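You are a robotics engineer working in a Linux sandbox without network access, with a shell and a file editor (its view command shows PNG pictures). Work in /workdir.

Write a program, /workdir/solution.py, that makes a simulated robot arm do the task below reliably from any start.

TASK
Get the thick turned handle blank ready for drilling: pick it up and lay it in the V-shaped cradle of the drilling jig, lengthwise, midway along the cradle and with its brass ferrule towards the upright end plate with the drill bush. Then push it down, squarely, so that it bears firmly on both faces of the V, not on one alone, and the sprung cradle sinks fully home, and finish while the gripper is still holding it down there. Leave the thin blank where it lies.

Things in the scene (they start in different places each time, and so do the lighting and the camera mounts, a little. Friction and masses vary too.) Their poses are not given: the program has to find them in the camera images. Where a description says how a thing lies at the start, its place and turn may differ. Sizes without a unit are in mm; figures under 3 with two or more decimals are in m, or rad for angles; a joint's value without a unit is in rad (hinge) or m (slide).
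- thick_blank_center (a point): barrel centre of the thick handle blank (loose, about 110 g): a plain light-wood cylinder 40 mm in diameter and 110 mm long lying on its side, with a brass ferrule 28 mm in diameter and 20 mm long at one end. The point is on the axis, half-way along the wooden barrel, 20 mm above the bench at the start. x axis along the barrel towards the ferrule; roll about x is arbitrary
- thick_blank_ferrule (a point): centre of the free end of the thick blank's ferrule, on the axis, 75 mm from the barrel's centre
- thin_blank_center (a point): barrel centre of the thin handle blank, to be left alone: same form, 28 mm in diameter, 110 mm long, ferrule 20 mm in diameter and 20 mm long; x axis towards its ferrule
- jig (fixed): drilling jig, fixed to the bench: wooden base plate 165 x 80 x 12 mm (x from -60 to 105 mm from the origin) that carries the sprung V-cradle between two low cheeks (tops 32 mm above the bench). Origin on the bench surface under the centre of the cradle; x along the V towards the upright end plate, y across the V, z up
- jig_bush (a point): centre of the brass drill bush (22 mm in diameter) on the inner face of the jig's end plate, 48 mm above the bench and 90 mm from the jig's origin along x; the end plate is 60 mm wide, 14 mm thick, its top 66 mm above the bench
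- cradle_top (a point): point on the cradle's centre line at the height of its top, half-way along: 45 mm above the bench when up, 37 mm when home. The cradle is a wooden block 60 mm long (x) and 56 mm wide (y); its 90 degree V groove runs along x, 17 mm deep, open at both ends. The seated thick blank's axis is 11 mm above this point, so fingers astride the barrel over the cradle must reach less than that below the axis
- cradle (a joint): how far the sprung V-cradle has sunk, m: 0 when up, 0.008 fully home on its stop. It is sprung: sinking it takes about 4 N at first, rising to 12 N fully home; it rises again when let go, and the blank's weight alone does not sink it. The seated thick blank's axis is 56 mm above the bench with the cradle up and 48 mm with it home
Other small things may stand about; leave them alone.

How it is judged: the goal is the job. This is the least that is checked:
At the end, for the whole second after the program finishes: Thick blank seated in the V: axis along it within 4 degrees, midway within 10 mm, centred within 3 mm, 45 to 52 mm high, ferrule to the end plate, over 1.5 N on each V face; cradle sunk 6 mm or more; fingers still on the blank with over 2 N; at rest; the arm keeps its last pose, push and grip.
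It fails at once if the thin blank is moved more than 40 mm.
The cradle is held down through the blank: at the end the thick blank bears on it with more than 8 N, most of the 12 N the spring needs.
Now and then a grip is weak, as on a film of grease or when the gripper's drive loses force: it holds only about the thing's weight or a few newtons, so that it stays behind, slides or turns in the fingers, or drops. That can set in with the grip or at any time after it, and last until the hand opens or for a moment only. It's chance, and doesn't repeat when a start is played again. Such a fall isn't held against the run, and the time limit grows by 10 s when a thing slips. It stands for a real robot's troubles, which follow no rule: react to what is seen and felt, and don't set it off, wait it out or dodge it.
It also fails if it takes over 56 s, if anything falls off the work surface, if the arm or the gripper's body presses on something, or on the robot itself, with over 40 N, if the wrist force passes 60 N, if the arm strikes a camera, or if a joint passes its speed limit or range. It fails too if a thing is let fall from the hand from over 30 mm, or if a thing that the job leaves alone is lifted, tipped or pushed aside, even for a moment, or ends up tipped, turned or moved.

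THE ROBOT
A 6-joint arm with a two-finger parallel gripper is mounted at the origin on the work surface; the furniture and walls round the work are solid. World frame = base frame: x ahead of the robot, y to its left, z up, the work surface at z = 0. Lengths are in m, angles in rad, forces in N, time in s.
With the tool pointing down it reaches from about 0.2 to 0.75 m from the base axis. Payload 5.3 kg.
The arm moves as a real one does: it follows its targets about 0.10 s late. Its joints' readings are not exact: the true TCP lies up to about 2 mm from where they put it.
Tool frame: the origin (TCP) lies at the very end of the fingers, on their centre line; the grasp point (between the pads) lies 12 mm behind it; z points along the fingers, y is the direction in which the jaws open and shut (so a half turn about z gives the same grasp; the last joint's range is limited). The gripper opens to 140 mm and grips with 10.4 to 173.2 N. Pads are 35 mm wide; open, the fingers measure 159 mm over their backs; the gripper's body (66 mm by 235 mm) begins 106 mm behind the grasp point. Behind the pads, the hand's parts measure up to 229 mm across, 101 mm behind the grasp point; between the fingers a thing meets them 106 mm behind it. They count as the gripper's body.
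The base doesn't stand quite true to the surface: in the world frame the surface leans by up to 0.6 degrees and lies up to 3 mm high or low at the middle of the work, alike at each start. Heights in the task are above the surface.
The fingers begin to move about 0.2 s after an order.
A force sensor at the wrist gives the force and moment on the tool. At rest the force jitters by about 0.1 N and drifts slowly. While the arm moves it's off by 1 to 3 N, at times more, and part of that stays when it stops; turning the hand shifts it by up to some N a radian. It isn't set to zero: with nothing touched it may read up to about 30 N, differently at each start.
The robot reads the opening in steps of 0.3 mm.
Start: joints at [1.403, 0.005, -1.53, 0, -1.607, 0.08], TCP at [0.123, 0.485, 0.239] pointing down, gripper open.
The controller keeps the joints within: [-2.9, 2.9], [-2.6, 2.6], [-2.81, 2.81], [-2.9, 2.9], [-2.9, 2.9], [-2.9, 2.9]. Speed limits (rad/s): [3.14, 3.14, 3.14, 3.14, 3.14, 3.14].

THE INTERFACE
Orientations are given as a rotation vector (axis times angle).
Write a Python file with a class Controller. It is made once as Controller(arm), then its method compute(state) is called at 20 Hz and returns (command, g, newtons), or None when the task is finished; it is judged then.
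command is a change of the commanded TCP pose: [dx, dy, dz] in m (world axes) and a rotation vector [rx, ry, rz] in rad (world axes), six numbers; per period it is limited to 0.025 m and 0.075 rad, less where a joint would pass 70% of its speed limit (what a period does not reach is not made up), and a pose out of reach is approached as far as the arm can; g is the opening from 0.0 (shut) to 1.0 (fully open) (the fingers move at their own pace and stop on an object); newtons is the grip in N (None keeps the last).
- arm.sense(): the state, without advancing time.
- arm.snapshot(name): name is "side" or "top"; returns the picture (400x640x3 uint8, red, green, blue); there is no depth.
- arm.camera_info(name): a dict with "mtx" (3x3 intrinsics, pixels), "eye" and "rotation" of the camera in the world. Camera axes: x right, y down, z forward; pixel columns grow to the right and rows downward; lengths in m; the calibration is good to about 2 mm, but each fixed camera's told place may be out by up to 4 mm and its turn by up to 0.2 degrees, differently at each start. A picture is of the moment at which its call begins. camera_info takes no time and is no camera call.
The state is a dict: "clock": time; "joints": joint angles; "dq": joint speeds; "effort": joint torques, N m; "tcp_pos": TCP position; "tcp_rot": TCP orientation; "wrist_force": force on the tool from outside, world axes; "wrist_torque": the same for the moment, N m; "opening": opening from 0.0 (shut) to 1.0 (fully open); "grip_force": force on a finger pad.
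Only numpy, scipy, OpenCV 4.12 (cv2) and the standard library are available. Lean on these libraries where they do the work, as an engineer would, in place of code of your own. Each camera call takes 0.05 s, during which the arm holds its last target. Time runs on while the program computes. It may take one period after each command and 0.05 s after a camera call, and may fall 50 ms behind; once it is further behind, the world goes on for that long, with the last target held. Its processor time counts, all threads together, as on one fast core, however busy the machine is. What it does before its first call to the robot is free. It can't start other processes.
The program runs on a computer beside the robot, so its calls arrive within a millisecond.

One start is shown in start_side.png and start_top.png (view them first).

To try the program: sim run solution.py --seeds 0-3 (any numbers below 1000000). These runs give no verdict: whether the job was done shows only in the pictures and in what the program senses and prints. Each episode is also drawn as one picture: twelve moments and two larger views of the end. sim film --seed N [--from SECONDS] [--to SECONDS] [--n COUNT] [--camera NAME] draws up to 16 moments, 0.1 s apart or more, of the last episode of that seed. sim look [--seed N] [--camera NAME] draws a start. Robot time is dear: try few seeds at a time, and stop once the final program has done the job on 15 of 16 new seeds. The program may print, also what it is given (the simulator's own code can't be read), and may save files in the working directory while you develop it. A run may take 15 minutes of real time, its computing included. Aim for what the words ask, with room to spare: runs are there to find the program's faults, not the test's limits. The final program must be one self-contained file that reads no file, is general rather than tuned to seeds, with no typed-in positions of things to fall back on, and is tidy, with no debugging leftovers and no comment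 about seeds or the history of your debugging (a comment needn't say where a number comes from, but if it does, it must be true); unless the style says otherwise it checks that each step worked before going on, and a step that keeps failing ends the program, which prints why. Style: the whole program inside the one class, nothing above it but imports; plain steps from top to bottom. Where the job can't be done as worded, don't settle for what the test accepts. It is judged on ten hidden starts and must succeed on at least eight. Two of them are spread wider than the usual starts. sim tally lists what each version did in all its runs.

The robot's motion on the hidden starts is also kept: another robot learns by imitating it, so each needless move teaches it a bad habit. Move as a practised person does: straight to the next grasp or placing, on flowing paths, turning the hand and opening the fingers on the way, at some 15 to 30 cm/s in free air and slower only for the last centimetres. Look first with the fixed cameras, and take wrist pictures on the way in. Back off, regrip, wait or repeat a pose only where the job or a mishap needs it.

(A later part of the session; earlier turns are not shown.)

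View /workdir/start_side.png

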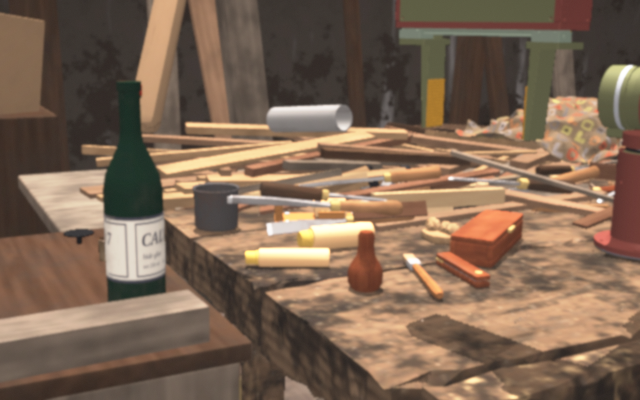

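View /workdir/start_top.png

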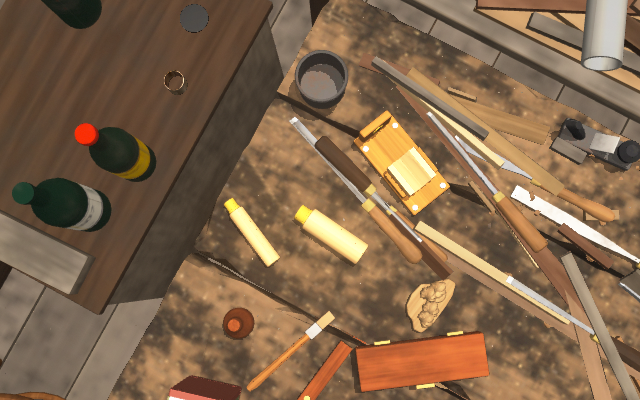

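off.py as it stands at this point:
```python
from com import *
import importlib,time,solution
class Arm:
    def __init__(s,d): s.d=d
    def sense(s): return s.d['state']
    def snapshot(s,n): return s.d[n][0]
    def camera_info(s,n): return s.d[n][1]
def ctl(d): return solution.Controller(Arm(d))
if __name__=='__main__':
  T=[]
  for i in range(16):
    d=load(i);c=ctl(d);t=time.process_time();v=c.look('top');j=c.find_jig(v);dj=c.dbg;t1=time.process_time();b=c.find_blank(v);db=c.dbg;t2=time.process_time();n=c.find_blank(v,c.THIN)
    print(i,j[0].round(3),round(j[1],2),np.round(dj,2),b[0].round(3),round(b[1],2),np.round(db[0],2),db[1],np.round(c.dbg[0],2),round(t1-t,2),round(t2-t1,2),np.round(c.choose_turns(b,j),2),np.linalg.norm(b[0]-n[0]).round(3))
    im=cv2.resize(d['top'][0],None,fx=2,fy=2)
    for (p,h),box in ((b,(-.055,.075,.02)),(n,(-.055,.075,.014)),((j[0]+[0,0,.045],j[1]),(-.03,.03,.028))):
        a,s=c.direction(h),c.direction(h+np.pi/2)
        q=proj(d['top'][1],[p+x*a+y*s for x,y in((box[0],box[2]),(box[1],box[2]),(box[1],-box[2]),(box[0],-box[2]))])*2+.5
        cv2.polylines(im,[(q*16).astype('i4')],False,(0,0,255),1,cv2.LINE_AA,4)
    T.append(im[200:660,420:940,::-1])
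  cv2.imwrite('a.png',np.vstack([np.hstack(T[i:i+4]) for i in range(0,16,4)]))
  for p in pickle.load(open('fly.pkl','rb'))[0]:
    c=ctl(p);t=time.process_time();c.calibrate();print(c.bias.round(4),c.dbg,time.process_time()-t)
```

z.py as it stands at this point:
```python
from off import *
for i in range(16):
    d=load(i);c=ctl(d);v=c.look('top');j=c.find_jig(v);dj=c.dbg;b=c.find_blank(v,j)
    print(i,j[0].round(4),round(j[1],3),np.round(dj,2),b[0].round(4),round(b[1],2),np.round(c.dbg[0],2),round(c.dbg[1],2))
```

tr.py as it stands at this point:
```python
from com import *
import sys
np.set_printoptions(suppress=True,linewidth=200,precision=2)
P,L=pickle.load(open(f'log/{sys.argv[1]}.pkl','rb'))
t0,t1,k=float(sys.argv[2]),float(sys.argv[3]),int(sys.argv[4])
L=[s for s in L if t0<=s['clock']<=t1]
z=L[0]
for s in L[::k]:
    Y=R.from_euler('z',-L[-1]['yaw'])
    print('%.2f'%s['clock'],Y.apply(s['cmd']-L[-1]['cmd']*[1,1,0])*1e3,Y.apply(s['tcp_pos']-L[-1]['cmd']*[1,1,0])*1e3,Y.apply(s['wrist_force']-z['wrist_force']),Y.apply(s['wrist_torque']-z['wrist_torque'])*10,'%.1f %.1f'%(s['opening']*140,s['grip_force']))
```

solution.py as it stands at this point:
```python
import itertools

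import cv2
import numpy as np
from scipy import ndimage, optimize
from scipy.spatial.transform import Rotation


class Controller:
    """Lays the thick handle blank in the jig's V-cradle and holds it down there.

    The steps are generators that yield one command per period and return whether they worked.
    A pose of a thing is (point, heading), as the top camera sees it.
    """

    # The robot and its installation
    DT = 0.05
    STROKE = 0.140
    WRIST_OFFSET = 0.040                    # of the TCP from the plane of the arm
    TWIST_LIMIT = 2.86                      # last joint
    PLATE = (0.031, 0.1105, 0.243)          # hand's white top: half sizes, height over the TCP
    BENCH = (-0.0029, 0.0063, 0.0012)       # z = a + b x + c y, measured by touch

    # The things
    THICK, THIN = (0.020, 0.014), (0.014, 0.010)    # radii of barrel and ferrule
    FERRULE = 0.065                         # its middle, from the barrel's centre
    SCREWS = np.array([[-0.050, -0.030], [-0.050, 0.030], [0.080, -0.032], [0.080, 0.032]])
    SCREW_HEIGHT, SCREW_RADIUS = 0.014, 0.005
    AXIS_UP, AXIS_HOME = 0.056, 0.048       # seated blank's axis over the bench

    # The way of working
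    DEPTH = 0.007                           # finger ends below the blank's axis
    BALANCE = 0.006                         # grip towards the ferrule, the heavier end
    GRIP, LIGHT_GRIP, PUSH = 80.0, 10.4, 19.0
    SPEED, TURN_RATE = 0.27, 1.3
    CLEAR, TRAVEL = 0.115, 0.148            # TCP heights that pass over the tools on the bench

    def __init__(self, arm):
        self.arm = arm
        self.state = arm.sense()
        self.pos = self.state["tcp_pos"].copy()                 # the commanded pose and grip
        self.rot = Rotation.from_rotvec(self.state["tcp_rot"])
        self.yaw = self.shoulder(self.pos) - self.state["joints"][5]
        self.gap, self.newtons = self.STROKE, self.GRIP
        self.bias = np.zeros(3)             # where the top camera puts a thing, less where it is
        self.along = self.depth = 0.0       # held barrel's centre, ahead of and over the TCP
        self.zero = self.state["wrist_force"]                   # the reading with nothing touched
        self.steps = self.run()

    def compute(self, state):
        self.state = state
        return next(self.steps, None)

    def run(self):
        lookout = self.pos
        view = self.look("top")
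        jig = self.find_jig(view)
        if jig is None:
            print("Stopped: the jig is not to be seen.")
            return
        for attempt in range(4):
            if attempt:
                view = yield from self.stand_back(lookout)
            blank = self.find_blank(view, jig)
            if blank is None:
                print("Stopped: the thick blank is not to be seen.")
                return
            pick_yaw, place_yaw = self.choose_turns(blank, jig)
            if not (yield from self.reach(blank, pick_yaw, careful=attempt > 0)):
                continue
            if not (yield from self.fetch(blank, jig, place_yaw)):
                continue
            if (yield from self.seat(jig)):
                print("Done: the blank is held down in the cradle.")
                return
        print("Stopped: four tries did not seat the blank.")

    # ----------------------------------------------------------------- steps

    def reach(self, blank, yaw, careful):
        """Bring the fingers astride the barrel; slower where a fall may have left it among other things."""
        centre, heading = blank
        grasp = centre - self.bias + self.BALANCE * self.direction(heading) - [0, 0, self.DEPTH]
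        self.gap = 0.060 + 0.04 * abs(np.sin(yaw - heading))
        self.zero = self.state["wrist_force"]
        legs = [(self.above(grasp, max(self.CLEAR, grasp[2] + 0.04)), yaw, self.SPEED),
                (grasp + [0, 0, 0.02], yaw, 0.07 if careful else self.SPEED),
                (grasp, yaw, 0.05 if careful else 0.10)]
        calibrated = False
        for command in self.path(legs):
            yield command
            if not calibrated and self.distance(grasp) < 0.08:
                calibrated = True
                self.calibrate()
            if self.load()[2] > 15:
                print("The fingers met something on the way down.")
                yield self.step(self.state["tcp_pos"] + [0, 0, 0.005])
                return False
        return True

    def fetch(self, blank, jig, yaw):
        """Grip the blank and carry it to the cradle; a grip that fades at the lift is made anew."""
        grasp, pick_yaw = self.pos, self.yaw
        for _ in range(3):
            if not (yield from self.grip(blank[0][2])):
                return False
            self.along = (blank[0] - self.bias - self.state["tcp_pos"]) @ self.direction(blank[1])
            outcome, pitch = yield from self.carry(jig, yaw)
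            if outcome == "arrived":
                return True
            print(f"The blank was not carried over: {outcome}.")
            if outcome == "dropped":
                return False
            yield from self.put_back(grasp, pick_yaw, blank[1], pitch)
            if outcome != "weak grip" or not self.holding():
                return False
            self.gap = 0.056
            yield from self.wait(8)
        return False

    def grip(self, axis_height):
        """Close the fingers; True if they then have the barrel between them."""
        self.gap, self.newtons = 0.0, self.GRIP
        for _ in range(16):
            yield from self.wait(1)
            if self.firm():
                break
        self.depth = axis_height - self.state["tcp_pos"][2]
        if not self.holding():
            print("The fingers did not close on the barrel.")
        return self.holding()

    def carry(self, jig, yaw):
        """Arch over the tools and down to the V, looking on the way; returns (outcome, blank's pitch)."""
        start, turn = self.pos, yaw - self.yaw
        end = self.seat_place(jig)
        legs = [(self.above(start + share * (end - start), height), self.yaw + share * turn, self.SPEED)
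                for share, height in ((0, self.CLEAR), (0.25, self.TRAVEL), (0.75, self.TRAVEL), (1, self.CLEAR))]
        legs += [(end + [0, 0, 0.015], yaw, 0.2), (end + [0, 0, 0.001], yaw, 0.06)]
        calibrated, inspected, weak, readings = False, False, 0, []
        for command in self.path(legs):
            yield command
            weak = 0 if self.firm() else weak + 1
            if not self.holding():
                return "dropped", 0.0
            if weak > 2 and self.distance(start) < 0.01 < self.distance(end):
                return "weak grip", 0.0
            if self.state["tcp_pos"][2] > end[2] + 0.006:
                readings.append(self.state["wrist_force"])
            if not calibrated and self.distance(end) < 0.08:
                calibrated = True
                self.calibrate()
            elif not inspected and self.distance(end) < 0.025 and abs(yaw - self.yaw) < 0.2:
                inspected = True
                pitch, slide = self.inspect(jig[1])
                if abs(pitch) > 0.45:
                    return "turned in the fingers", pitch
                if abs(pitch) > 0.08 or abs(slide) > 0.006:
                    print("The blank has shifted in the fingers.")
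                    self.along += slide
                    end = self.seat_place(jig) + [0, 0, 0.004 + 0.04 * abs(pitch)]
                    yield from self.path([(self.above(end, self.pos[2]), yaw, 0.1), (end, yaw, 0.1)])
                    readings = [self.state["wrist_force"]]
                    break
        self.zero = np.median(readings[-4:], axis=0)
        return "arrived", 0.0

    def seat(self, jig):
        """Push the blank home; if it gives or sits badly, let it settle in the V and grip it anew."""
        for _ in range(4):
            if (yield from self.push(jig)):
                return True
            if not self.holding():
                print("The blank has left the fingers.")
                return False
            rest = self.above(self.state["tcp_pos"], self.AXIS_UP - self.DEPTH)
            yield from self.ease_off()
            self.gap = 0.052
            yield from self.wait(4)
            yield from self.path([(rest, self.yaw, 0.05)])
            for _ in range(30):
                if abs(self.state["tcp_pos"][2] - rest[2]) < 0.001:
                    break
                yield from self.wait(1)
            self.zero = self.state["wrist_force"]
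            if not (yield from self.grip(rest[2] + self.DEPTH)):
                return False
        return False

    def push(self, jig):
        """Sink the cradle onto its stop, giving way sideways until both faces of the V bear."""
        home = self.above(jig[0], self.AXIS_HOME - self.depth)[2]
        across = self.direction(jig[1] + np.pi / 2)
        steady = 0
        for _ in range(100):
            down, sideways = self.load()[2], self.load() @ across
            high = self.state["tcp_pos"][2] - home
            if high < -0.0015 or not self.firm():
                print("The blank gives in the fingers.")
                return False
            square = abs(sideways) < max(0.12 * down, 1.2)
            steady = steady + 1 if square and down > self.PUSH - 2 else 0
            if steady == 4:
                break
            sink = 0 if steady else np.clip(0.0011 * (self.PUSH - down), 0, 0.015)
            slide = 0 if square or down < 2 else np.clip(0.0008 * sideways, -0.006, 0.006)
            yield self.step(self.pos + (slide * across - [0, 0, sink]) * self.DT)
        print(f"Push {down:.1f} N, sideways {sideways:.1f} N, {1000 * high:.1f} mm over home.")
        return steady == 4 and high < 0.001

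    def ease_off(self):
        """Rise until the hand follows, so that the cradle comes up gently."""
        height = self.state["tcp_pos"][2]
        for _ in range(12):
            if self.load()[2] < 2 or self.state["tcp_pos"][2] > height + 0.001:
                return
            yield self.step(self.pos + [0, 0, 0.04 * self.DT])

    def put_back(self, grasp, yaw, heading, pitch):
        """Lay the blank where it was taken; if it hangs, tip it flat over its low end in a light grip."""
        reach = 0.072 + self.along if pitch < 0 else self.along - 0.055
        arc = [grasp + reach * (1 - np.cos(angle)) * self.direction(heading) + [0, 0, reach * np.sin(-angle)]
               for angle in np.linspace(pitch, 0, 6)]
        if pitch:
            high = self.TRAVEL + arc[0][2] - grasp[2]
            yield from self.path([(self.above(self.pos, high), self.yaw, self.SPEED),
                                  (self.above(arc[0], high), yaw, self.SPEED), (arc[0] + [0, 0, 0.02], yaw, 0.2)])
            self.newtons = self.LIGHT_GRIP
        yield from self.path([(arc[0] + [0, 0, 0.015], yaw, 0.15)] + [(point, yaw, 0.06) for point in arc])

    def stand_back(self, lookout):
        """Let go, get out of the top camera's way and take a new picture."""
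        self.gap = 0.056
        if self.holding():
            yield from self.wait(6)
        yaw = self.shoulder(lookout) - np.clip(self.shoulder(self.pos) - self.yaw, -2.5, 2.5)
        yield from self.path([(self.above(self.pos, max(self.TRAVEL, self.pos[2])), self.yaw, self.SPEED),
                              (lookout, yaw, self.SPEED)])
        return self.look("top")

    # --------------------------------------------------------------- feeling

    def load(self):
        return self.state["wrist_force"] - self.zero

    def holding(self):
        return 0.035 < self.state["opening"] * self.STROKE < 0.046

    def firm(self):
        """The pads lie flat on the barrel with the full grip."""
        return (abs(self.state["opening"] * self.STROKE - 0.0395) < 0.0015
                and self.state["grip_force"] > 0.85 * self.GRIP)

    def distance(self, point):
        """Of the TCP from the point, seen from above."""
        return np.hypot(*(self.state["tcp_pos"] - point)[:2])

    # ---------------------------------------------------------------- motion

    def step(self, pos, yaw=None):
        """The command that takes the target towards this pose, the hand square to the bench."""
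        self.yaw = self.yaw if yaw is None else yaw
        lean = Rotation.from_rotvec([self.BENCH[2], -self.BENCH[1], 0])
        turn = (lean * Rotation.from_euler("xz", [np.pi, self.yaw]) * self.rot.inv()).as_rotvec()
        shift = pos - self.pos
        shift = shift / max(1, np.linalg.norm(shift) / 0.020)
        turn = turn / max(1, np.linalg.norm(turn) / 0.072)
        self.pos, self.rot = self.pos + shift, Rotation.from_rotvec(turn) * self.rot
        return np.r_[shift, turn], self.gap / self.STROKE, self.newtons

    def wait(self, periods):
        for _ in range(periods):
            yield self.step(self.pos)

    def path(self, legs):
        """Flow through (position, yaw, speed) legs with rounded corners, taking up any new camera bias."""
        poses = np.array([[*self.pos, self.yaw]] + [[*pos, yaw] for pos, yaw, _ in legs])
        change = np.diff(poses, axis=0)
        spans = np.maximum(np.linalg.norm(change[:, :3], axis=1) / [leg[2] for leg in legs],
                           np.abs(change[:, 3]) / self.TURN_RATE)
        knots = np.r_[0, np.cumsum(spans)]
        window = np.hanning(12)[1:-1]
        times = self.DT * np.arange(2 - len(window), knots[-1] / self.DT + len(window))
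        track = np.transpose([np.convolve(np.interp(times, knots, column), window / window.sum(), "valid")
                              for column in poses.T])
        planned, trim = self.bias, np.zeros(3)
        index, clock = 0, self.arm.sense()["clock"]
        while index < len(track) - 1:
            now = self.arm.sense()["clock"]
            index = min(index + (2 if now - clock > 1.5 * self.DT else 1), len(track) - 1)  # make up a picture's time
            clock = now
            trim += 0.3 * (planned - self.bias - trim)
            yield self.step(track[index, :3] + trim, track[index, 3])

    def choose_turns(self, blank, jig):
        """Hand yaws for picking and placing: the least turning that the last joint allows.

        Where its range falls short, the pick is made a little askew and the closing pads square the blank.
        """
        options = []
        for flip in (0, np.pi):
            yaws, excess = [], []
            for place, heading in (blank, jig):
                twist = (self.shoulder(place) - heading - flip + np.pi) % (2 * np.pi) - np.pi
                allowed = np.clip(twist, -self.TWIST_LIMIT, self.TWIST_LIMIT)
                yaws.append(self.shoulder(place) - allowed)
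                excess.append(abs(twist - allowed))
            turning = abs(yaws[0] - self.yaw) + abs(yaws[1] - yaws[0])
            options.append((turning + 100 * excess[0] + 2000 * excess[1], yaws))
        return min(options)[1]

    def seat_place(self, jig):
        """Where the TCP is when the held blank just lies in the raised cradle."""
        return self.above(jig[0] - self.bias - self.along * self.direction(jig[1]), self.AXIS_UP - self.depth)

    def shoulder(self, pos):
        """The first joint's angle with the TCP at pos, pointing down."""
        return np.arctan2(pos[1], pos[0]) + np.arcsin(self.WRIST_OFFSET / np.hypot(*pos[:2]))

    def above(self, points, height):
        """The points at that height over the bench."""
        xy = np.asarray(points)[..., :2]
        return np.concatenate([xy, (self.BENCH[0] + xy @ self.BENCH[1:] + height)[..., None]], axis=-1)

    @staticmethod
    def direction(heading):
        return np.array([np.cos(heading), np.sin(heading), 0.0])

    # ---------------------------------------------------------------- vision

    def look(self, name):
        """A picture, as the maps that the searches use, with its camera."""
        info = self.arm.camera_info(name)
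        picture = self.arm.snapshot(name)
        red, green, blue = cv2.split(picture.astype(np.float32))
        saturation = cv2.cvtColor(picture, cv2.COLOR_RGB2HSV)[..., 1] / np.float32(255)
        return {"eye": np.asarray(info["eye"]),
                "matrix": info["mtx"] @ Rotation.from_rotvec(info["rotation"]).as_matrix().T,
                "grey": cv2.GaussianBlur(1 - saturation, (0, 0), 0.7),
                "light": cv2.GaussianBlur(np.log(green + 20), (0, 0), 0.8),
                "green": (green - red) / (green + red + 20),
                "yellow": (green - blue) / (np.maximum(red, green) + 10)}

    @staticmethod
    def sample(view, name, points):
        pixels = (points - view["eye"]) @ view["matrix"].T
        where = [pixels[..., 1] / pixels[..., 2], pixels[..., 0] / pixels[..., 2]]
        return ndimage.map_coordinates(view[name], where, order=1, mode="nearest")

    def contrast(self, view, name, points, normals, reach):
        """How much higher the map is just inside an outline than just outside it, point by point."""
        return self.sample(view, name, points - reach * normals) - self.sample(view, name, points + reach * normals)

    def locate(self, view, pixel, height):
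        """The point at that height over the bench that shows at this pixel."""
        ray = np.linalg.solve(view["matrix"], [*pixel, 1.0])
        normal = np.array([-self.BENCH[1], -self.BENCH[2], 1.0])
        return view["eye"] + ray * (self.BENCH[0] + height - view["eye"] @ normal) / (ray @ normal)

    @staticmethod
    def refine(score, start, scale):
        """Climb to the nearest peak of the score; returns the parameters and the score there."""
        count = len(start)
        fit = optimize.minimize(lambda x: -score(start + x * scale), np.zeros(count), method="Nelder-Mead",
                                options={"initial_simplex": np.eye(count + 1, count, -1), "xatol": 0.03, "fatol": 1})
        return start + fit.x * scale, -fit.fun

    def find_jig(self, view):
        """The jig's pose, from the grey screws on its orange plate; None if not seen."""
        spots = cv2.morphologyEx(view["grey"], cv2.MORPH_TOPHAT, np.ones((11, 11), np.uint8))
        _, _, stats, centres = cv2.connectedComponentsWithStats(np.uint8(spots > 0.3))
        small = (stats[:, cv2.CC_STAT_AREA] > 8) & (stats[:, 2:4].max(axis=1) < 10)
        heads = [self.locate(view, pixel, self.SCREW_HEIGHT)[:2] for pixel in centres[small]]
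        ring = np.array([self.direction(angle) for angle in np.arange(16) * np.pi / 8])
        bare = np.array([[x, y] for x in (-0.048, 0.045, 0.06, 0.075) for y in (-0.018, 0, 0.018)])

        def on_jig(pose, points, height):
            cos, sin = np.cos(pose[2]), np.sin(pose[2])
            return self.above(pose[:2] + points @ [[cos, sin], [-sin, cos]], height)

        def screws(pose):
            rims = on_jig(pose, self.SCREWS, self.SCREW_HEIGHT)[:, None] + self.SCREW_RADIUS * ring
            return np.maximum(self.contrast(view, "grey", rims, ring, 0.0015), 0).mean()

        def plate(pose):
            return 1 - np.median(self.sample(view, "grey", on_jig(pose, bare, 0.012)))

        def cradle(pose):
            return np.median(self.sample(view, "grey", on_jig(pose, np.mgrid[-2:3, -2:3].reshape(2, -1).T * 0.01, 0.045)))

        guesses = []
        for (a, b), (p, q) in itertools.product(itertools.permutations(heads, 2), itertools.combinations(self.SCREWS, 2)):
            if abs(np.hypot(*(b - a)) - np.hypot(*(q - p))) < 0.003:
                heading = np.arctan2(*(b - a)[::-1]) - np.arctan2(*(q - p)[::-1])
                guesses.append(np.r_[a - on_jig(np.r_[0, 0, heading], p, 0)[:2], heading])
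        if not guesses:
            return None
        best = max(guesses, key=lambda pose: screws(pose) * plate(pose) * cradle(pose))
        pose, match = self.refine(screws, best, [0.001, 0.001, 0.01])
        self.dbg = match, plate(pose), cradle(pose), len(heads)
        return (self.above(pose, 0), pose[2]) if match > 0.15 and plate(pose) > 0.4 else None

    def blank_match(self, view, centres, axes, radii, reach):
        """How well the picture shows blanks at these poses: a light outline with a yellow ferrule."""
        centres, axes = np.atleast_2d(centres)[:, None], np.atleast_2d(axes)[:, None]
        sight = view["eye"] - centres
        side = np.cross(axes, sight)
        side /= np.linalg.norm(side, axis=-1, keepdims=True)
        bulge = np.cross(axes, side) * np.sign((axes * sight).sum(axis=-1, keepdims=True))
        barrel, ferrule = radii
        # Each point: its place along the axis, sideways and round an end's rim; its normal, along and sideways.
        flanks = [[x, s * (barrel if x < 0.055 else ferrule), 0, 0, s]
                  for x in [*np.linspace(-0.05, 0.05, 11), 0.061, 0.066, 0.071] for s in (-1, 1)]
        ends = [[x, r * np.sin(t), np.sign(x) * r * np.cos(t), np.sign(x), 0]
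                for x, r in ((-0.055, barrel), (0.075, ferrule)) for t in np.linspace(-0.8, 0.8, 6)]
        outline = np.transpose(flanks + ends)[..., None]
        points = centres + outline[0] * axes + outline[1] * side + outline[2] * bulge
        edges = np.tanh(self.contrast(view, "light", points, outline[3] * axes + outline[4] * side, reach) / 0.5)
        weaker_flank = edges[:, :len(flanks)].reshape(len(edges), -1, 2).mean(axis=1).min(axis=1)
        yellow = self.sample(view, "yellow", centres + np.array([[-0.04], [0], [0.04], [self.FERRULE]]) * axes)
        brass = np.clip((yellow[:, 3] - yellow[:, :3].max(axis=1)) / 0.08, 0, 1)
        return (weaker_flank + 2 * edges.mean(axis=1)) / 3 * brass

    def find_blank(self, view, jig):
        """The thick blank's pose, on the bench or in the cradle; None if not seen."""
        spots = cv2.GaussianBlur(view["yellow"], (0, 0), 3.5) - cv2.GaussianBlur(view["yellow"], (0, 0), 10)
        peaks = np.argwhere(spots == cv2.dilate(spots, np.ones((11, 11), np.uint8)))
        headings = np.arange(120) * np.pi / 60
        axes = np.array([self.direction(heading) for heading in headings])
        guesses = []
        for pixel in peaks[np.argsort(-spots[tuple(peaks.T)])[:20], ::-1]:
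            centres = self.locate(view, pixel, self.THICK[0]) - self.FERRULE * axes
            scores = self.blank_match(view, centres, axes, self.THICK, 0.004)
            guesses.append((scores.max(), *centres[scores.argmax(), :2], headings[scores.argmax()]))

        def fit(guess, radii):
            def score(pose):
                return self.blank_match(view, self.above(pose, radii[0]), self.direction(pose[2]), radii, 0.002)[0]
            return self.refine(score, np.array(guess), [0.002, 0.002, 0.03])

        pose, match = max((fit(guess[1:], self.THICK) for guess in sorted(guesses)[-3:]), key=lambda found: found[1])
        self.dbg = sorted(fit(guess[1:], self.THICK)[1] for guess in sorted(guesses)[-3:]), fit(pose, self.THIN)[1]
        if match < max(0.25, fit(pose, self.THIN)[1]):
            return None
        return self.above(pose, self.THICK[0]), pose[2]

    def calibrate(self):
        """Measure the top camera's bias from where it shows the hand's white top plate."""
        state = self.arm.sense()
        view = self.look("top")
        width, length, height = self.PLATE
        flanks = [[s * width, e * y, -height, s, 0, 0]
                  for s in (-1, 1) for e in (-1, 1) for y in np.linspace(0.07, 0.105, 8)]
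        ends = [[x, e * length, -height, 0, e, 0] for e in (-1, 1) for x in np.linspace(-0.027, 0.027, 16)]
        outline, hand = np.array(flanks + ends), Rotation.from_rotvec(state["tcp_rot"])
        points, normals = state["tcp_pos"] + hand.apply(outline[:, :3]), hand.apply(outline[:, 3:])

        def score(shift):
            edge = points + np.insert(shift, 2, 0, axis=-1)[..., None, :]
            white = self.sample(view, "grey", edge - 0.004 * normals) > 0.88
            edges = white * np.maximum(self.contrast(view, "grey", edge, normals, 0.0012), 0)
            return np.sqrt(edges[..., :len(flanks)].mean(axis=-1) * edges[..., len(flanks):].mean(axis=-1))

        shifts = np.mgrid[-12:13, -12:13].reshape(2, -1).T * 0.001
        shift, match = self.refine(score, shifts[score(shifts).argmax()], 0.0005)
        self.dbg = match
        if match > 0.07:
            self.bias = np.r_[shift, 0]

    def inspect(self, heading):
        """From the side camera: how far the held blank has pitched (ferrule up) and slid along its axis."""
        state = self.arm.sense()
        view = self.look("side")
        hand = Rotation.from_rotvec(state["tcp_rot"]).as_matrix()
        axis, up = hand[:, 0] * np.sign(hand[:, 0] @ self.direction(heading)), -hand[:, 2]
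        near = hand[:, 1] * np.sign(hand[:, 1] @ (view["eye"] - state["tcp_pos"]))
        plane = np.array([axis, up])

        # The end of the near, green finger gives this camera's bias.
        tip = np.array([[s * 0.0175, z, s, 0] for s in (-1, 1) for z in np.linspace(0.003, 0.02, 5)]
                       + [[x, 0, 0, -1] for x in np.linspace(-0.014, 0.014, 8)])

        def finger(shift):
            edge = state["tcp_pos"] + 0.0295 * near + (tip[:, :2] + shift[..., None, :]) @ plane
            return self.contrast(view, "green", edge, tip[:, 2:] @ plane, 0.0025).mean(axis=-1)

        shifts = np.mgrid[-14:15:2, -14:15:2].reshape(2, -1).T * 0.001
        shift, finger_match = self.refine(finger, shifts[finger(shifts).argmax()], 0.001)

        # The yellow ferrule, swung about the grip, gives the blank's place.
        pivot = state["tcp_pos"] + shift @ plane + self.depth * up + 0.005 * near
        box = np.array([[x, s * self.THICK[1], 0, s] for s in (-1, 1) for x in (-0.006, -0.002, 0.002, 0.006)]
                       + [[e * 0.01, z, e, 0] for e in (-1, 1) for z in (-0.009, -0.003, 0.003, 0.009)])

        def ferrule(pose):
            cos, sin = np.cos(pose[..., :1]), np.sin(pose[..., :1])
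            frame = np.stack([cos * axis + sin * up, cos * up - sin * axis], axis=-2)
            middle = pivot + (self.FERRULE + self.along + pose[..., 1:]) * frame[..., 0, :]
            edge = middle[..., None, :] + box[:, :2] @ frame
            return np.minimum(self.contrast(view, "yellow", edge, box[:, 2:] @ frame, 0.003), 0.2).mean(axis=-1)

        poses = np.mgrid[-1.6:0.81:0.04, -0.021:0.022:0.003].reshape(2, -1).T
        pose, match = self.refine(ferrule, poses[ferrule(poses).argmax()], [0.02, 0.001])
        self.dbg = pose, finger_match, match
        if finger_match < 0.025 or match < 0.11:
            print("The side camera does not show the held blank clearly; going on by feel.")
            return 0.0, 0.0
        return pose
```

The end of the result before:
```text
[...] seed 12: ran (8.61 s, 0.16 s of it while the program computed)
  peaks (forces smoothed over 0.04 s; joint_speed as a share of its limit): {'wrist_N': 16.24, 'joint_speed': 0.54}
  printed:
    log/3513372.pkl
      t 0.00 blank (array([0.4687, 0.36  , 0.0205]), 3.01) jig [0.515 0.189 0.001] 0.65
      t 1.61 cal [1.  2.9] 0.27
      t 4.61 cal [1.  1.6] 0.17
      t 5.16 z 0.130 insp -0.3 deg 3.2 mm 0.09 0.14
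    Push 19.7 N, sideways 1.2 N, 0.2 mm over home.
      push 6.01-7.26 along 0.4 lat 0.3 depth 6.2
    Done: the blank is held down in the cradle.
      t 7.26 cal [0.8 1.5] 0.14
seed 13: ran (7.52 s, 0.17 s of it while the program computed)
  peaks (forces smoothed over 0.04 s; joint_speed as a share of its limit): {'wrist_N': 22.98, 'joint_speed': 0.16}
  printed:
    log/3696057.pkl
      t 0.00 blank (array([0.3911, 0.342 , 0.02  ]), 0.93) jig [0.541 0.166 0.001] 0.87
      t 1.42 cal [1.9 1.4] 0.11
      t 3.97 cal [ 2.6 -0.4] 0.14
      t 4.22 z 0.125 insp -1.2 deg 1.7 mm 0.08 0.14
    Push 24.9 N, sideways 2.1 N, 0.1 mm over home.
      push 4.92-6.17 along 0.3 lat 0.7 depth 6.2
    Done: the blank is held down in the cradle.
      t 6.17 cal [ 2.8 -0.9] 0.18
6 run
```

```bash
cd /workdir; python3 - <<'E'
s=open('solution.py').read()
s=s.replace(''' + self.depth * up + 0.005 * near
''',''' + self.depth * up
        sight = view["eye"] - pivot
        slant = (sight @ axis) / (sight @ near)
        rims = {1: abs(slant) * self.THICK[1], -1: -slant * self.THICK[int(slant > 0)]}     # how the ends bulge in view
''').replace("[[e * 0.01, z, e, 0] for e in (-1, 1) for z in (-0.009, -0.003, 0.003, 0.009)]","[[e * 0.01 + 0.9 * rims[e], z, e, 0] for e in (-1, 1) for z in (-0.008, -0.003, 0.003, 0.008)]")
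open('solution.py','w').write(s)
E
cat > z.py <<'E'
from off import *
np.set_printoptions(suppress=True,linewidth=200,precision=2)
N={2:('3546554',-.0033),3:('3701620',.001),4:('3720650',.0006),5:('3457063',-.0012),6:('3543733',-.0011),7:('3721143',-.0006),8:('3446737',-.006),9:('3420621',-.006),10:('3581507',-.006),11:('3478666',-.006),12:('3513372',-.006),13:('3696057',-.006)}
T=[]
for k,(n,al) in N.items():
    P,L=pickle.load(open(f'log/{n}.pkl','rb'))
    p=[p for p in P if 'side' in p][1 if k<8 else 0]
    c=ctl(p);c.depth=.0063;c.along=al;r=c.inspect(.7);print(k,np.degrees(r[0]).round(1),(r[1]*1e3).round(1),np.round(c.dbg[1:],2))
    u,v=proj(p['side'][1],p['state']['tcp_pos']).astype(int)
    if k>7:
        T.append(cv2.resize(p['side'][0][v-30:v+25,u-55:u+45,::-1],None,fx=4,fy=4,interpolation=cv2.INTER_CUBIC))
        g=[(round(s['clock'],2),round(s['grip_force'])) for s in L if s['gap']==0 and s['grip_force']<75 and s['opening']<.3]; print('   ',g[:12])
for i in 15,12:
    d=load(i);c=ctl(d);v=c.look('top');b=c.find_blank(v,None);a=c.direction(b[1]+np.pi/2)
    for x in (-.03,.03):
      pts=b[0]+x*c.direction(b[1])+np.arange(-.028,.029,.002)[:,None]*a
      print(np.exp(c.sample(v,'light',pts)).round()-20)
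    print(c.sample(v,'yellow',b[0]+np.arange(-.06,.08,.01)[:,None]*c.direction(b[1])))
    u,w=proj(d['top'][1],b[0]).astype(int);T.append(cv2.resize(d['top'][0][w-55:w+55,u-100:u+100,::-1],None,fx=2,fy=2))
cv2.imwrite('a.png',np.vstack([np.hstack(T[i:i+4]) for i in range(0,8,4)]))
E
python3 z.py; python3 tr.py 3420621 5.2 9.6 2
```

View /workdir/a.png

```text
2 -0.8 -1.9 [0.06 0.18]
3 -2.4 1.3 [0.08 0.17]
4 -1.3 -0.1 [0.07 0.19]
5 -1.3 -0.9 [0.06 0.18]
6 -0.1 1.1 [0.07 0.19]
7 -2.0 1.2 [0.07 0.18]
8 -1.4 -2.3 [0.08 0.16]
    [(2.82, 0), (5.67, 60), (5.72, 19), (5.77, 16), (5.82, 16)]
9 -2.2 -2.4 [0.06 0.17]
    [(3.11, 0), (4.71, 9)]
10 -2.1 -0.3 [0.04 0.16]
    [(2.74, 0)]
11 -0.7 -1.7 [0.04 0.19]
    [(2.85, 0)]
12 -1.5 -1.9 [0.09 0.17]
    [(2.86, 0)]
13 -2.1 -2.1 [0.08 0.17]
    [(2.67, 0)]
[161. 169. 171. 162. 160. 179. 205. 226. 241. 248. 251. 253. 254. 254. 254. 253. 252. 251. 250. 244. 232. 212. 182. 141. 101.  93. 104. 120. 131.]
[131. 134. 135. 138. 155. 192. 219. 234. 242. 247. 251. 253. 254. 255. 255. 253. 251. 248. 245. 240. 229. 210. 177. 136. 104.  97. 109. 115. 114.]
[0.23 0.19 0.18 0.17 0.18 0.17 0.17 0.16 0.16 0.15 0.16 0.15 0.55 0.57 0.22]
[110. 121. 126. 113. 110. 138. 172. 196. 211. 222. 230. 236. 242. 247. 250. 250. 250. 247. 241. 234. 225. 219. 202. 166. 132. 120. 118. 116. 116.]
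[ 95.  88.  84.  84.  95. 141. 184. 209. 222. 228. 234. 239. 244. 248. 251. 251. 251. 248. 242. 232. 219. 210. 195. 164. 138. 142. 147. 148. 149.]
[0.17 0.24 0.24 0.24 0.23 0.23 0.23 0.22 0.23 0.22 0.21 0.2  0.52 0.52 0.19]
5.21 [ 0.17 -3.78 73.63] [  0.32  -2.89 102.85] [0. 0. 0.] [0. 0. 0.] 39.2 80.0
5.31 [ 0.18 -3.77 62.37] [-0.3  -5.11 84.98] [-0.63  0.68 -3.91] [ 1.42  0.57 -0.05] 39.2 80.0
5.41 [ 0.18 -3.76 55.96] [-0.21 -5.4  70.81] [ 0.4   1.19 -1.08] [ 2.    0.29 -0.31] 39.2 80.0
5.51 [ 0.19 -3.76 52.86] [-0.28 -5.34 61.19] [-0.8   3.38 -0.82] [ 2.01  0.44 -0.08] 39.2 80.0
5.61 [ 0.19 -3.76 51.75] [-0.32 -5.24 55.99] [0.02 5.72 2.27] [ 9.92  0.83 -1.08] 39.2 80.0
5.71 [ 0.19 -3.76 51.6 ] [-0.14 -4.61 53.91] [-1.62  5.68  4.27] [12.22  3.55 -1.46] 39.2 80.0
5.81 [ 0.19 -3.4  50.19] [ 0.1  -4.18 53.06] [-1.43  6.7   5.1 ] [13.1   4.64 -1.59] 39.2 80.0
5.91 [ 0.19 -2.98 48.84] [ 0.22 -4.01 52.  ] [-1.27  7.38  5.73] [14.25  3.9  -1.68] 39.2 80.0
6.01 [ 0.19 -2.52 47.59] [ 0.21 -3.82 50.71] [-0.26  8.    6.75] [16.24  2.85 -1.88] 39.2 80.0
6.11 [ 0.19 -1.99 46.47] [ 0.15 -3.62 49.54] [-0.35  8.75  7.95] [18.38  2.17 -2.02] 39.2 80.0
6.21 [ 0.19 -1.41 45.42] [ 0.05 -3.41 48.48] [0.26 9.69 8.35] [20.22  1.51 -2.19] 39.2 80.0
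6.31 [ 0.19 -0.81 44.47] [-0.08 -3.2  47.51] [ 0.24 10.19  9.5 ] [22.18  0.77 -2.25] 39.2 80.0
6.41 [ 0.19 -0.21 43.57] [-0.2  -3.02 46.61] [ 0.58 10.36  9.67] [22.11 -0.18 -2.13] 39.2 80.0
6.51 [ 0.19  0.15 42.77] [-0.16 -2.88 45.82] [-0.17  5.52 10.73] [10.52  4.97 -1.28] 39.2 80.0
6.61 [ 0.19  0.42 42.57] [-0.08 -2.83 45.41] [-2.3   5.3  18.11] [ 9.1  10.36 -0.64] 39.2 80.0
6.71 [ 0.19  0.55 42.57] [-0.02 -2.8  45.33] [-3.3   4.55 21.74] [ 7.03 13.93 -0.39] 39.2 80.0
6.81 [ 0.19  0.55 42.57] [-0.   -2.79 45.32] [-4.06  4.15 22.78] [ 5.89 14.95 -0.15] 39.2 80.0
6.91 [ 0.19  0.55 46.57] [-0.   -2.79 45.32] [-3.95  4.14 22.57] [ 5.88 15.02 -0.1 ] 39.2 80.0
7.01 [ 0.19  0.55 50.57] [-0.   -2.79 45.32] [-3.98  4.16 22.59] [ 5.88 15.08 -0.06] 39.2 80.0
7.11 [ 0.19  0.55 54.57] [-0.08 -2.74 45.42] [ 0.28  0.91 15.2 ] [-1.56  3.17  0.24] 39.2 80.0
7.21 [ 0.19  0.55 56.57] [-0.34 -2.64 46.66] [ 2.17 -2.37  9.67] [-9.73 -4.42  0.87] 39.2 80.0
7.31 [ 0.19  0.55 56.57] [-0.52 -2.58 48.8 ] [ 1.52 -3.13  8.25] [-13.52  -3.59   1.21] 39.2 80.0
7.41 [ 0.18  0.46 56.39] [-0.65 -2.53 49.1 ] [ 1.7  -4.18  7.51] [-16.22  -3.56   1.5 ] 39.2 80.0
7.51 [ 0.15 -0.07 55.31] [-2.27 -1.42 48.88] [-1.91  2.85 -1.77] [ 2.31  1.27 -0.24] 49.7 0.0
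7.61 [ 0.09 -1.11 53.21] [-2.76 -0.55 49.15] [-0.62  2.79  0.44] [ 2.04  0.5  -0.14] 51.6 0.0
7.71 [ 0.04 -2.16 51.1 ] [-2.39 -0.52 49.52] [-0.28  2.54  0.62] [ 1.75  0.55 -0.16] 51.9 0.0
7.81 [ 0.01 -2.69 50.02] [-1.94 -0.75 49.93] [-0.55  2.34  0.24] [ 1.65  0.36 -0.11] 51.9 0.0
7.91 [ 0.   -2.79 49.83] [-1.73 -0.86 50.13] [-0.62  2.5  -0.04] [ 1.68  0.46 -0.24] 51.9 0.0
8.01 [ 0.   -2.79 49.83] [-1.53 -0.97 50.31] [-0.55  2.39  0.15] [ 1.78  0.39 -0.15] 51.9 0.0
8.11 [ 0.   -2.79 49.83] [-0.72 -1.38 50.45] [-0.76  2.62  0.21] [ 1.58  0.11 -0.05] 51.9 0.0
8.21 [ 0.   -2.79 49.83] [-0.06 -1.72 50.56] [-0.71  2.44  0.38] [ 1.62  0.36 -0.2 ] 51.9 0.0
8.31 [ 0.   -2.91 49.08] [ 0.45 -2.07 50.76] [-1.78 -0.72  3.92] [-7.52  3.5  -0.04] 39.2 80.0
8.41 [ 0.   -2.91 47.58] [ 0.86 -2.2  50.79] [-1.15  2.97 -1.06] [ 1.66  0.69 -0.14] 39.2 80.0
8.51 [ 0.   -2.91 46.08] [ 1.88 -2.73 50.8 ] [-0.93  2.77 -0.35] [ 1.79  0.51 -0.21] 39.2 80.0
8.61 [ 0.   -2.91 44.58] [ 2.85 -3.19 50.82] [-1.37  5.66  1.64] [ 8.82  3.44 -1.1 ] 39.2 80.0
8.71 [ 0.   -2.52 43.08] [ 3.67 -3.59 50.82] [-0.77  7.38  4.18] [13.56  3.83 -1.74] 39.2 80.0
8.81 [ 0.   -2.16 41.58] [ 3.79 -3.65 49.5 ] [0.25 6.34 5.48] [12.    0.85 -1.3 ] 39.2 80.0
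8.91 [ 0.   -1.74 40.14] [ 3.08 -3.22 46.9 ] [1.41 8.15 6.53] [18.34 -1.12 -1.56] 39.2 80.0
9.01 [ 0.   -1.14 38.82] [ 2.63 -2.96 45.12] [0.82 9.96 7.56] [21.15 -1.52 -1.65] 39.2 80.0
9.11 [ 0.   -0.56 37.66] [ 2.56 -2.91 43.88] [0.26 9.43 9.26] [20.33 -1.71 -1.62] 39.2 80.0
9.21 [ 0.   -0.28 36.72] [ 2.58 -2.81 42.88] [-0.94  5.03 10.94] [ 8.02  3.97 -1.36] 39.2 80.0
9.31 [ 0.   -0.11 36.13] [ 2.62 -2.78 42.17] [-2.51  5.01 16.7 ] [ 8.23  8.37 -1.49] 39.2 80.0
9.41 [ 0.    0.   36.13] [ 2.66 -2.8  42.1 ] [-3.87  5.03 22.21] [ 7.87 12.62 -1.34] 39.2 80.0
9.51 [ 0.    0.   36.13] [ 2.67 -2.79 42.09] [-4.73  4.79 23.31] [ 7.42 14.17 -1.24] 39.2 80.0
```

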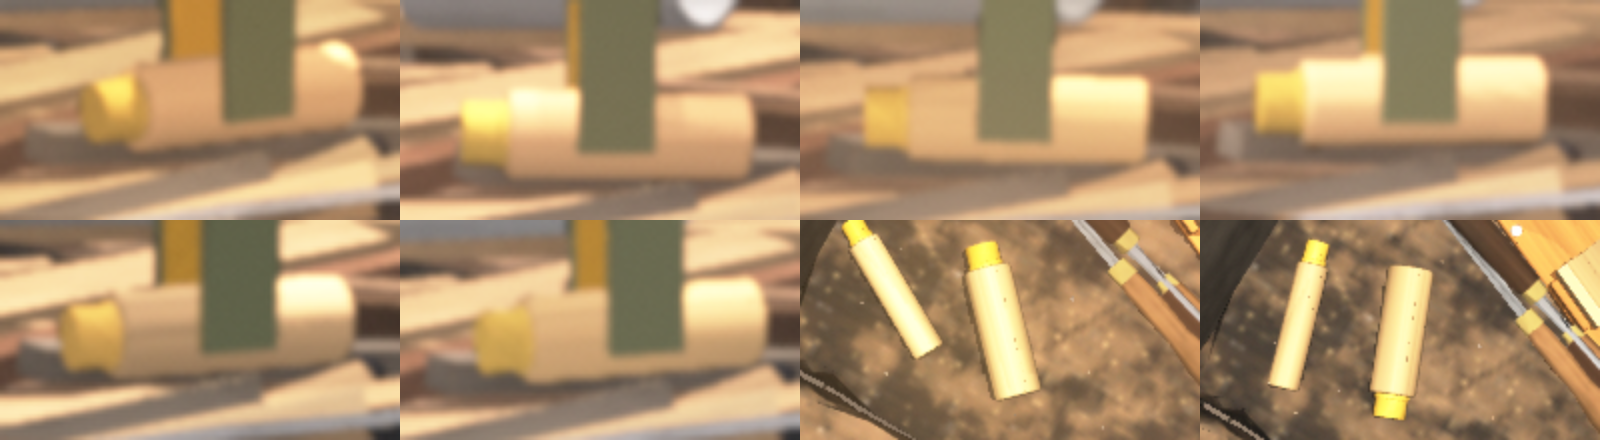

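```bash
cd /workdir; python3 - <<'E'
s=open('solution.py').read()
s=s.replace('''        weaker_flank = edges[:, :len(flanks)].reshape(len(edges), -1, 2).mean(axis=1).min(axis=1)
''','''        left, right = np.maximum(edges[:, :len(flanks)].reshape(len(edges), -1, 2).mean(axis=1).T, 0.001)
''').replace("(weaker_flank + 2 * edges.mean(axis=1)) / 3 * brass","(3 * np.sqrt(left * right) + edges[:, len(flanks):].mean(axis=1)) / 4 * brass")
a=s.index("        pose, match = max((fit(guess[1:]");b=s.index("    def calibrate")
s=s[:a]+'''        self.dbg = []
        for guess in sorted(guesses, reverse=True)[:4]:
            pose, match = fit(guess[1:], self.THICK)
            self.dbg.append((match, fit(guess[1:], self.THIN)[1]))
            if match > max(0.25, fit(guess[1:], self.THIN)[1]):
                return self.above(pose, self.THICK[0]), pose[2]
        return None

'''+s[b:]
s=s.replace("abs(pitch) > 0.08 or","abs(pitch) > 0.1 or")
s=s.replace("if high < -0.0015 or not self.firm():","if high < self.depth - 0.0085 or not self.firm():    # the fingers near the cradle's top")
open('solution.py','w').write(s)
E
cat > stress.py <<'E'
from off import *
rng=np.random.default_rng(0)
ref={}
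def V(im,k):
    f=im.astype('f4')
    f=[f,f*.6,f*1.25,f*.7+60,f*[1,.92,.75],f*[.88,.97,1.15],cv2.GaussianBlur(f,(0,0),1.)+rng.normal(0,4,f.shape)][k]
    return np.clip(f,0,255).astype('u1')
for k in range(7):
    o=[]
    for i in range(16):
        d=load(i);d['top']=(V(d['top'][0],k),d['top'][1]);c=ctl(d);v=c.look('top');j=c.find_jig(v);dj=getattr(c,'dbg',0);b=c.find_blank(v,j)
        if k==0: ref[i]=j,b; print(i,np.round(c.dbg,2).tolist())
        if j is None or b is None: print('miss',k,i,j is None,b is None,np.round(dj,2),np.round(c.dbg,2).tolist());continue
        w=lambda a:abs((a+np.pi)%(2*np.pi)-np.pi)*57.3
        o.append([np.linalg.norm(j[0]-ref[i][0][0])*1e3,w(j[1]-ref[i][0][1]),np.linalg.norm(b[0]-ref[i][1][0])*1e3,w(b[1]-ref[i][1][1]),-dj[0],-c.dbg[-1][0],c.dbg[-1][1]/c.dbg[-1][0]])
    print(k,np.max(o,0).round(2))
E
python3 stress.py
```

```text
0 [[0.79, 0.46]]
1 [[0.77, 0.44]]
2 [[0.78, 0.54]]
3 [[0.72, 0.45]]
4 [[0.71, 0.47]]
5 [[0.72, 0.45]]
6 [[0.63, 0.48]]
7 [[0.71, 0.53]]
8 [[0.68, 0.42]]
9 [[0.7, 0.47]]
10 [[0.71, 0.44]]
11 [[0.72, 0.46]]
12 [[0.56, 0.44]]
13 [[0.69, 0.48]]
14 [[0.7, 0.48]]
15 [[0.51, 0.43]]
0 [ 0.    0.    0.    0.   -0.34 -0.51  0.84]
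1 [ 0.04  0.01  0.1   0.08 -0.34 -0.48  0.84]
2 [ 0.14  0.08  0.14  0.08 -0.29 -0.47  0.71]
3 [ 0.15  0.08  0.26  0.24 -0.26 -0.36  0.88]
4 [ 0.03  0.02  0.04  0.06 -0.25 -0.51  0.84]
miss 5 4 True False [0.21 0.4  0.8  6.  ] [[0.71, 0.47]]
5 [ 0.23  0.13  0.08  0.04 -0.21 -0.51  0.86]
6 [ 0.15  0.1   0.28  0.23 -0.23 -0.44  0.89]
```

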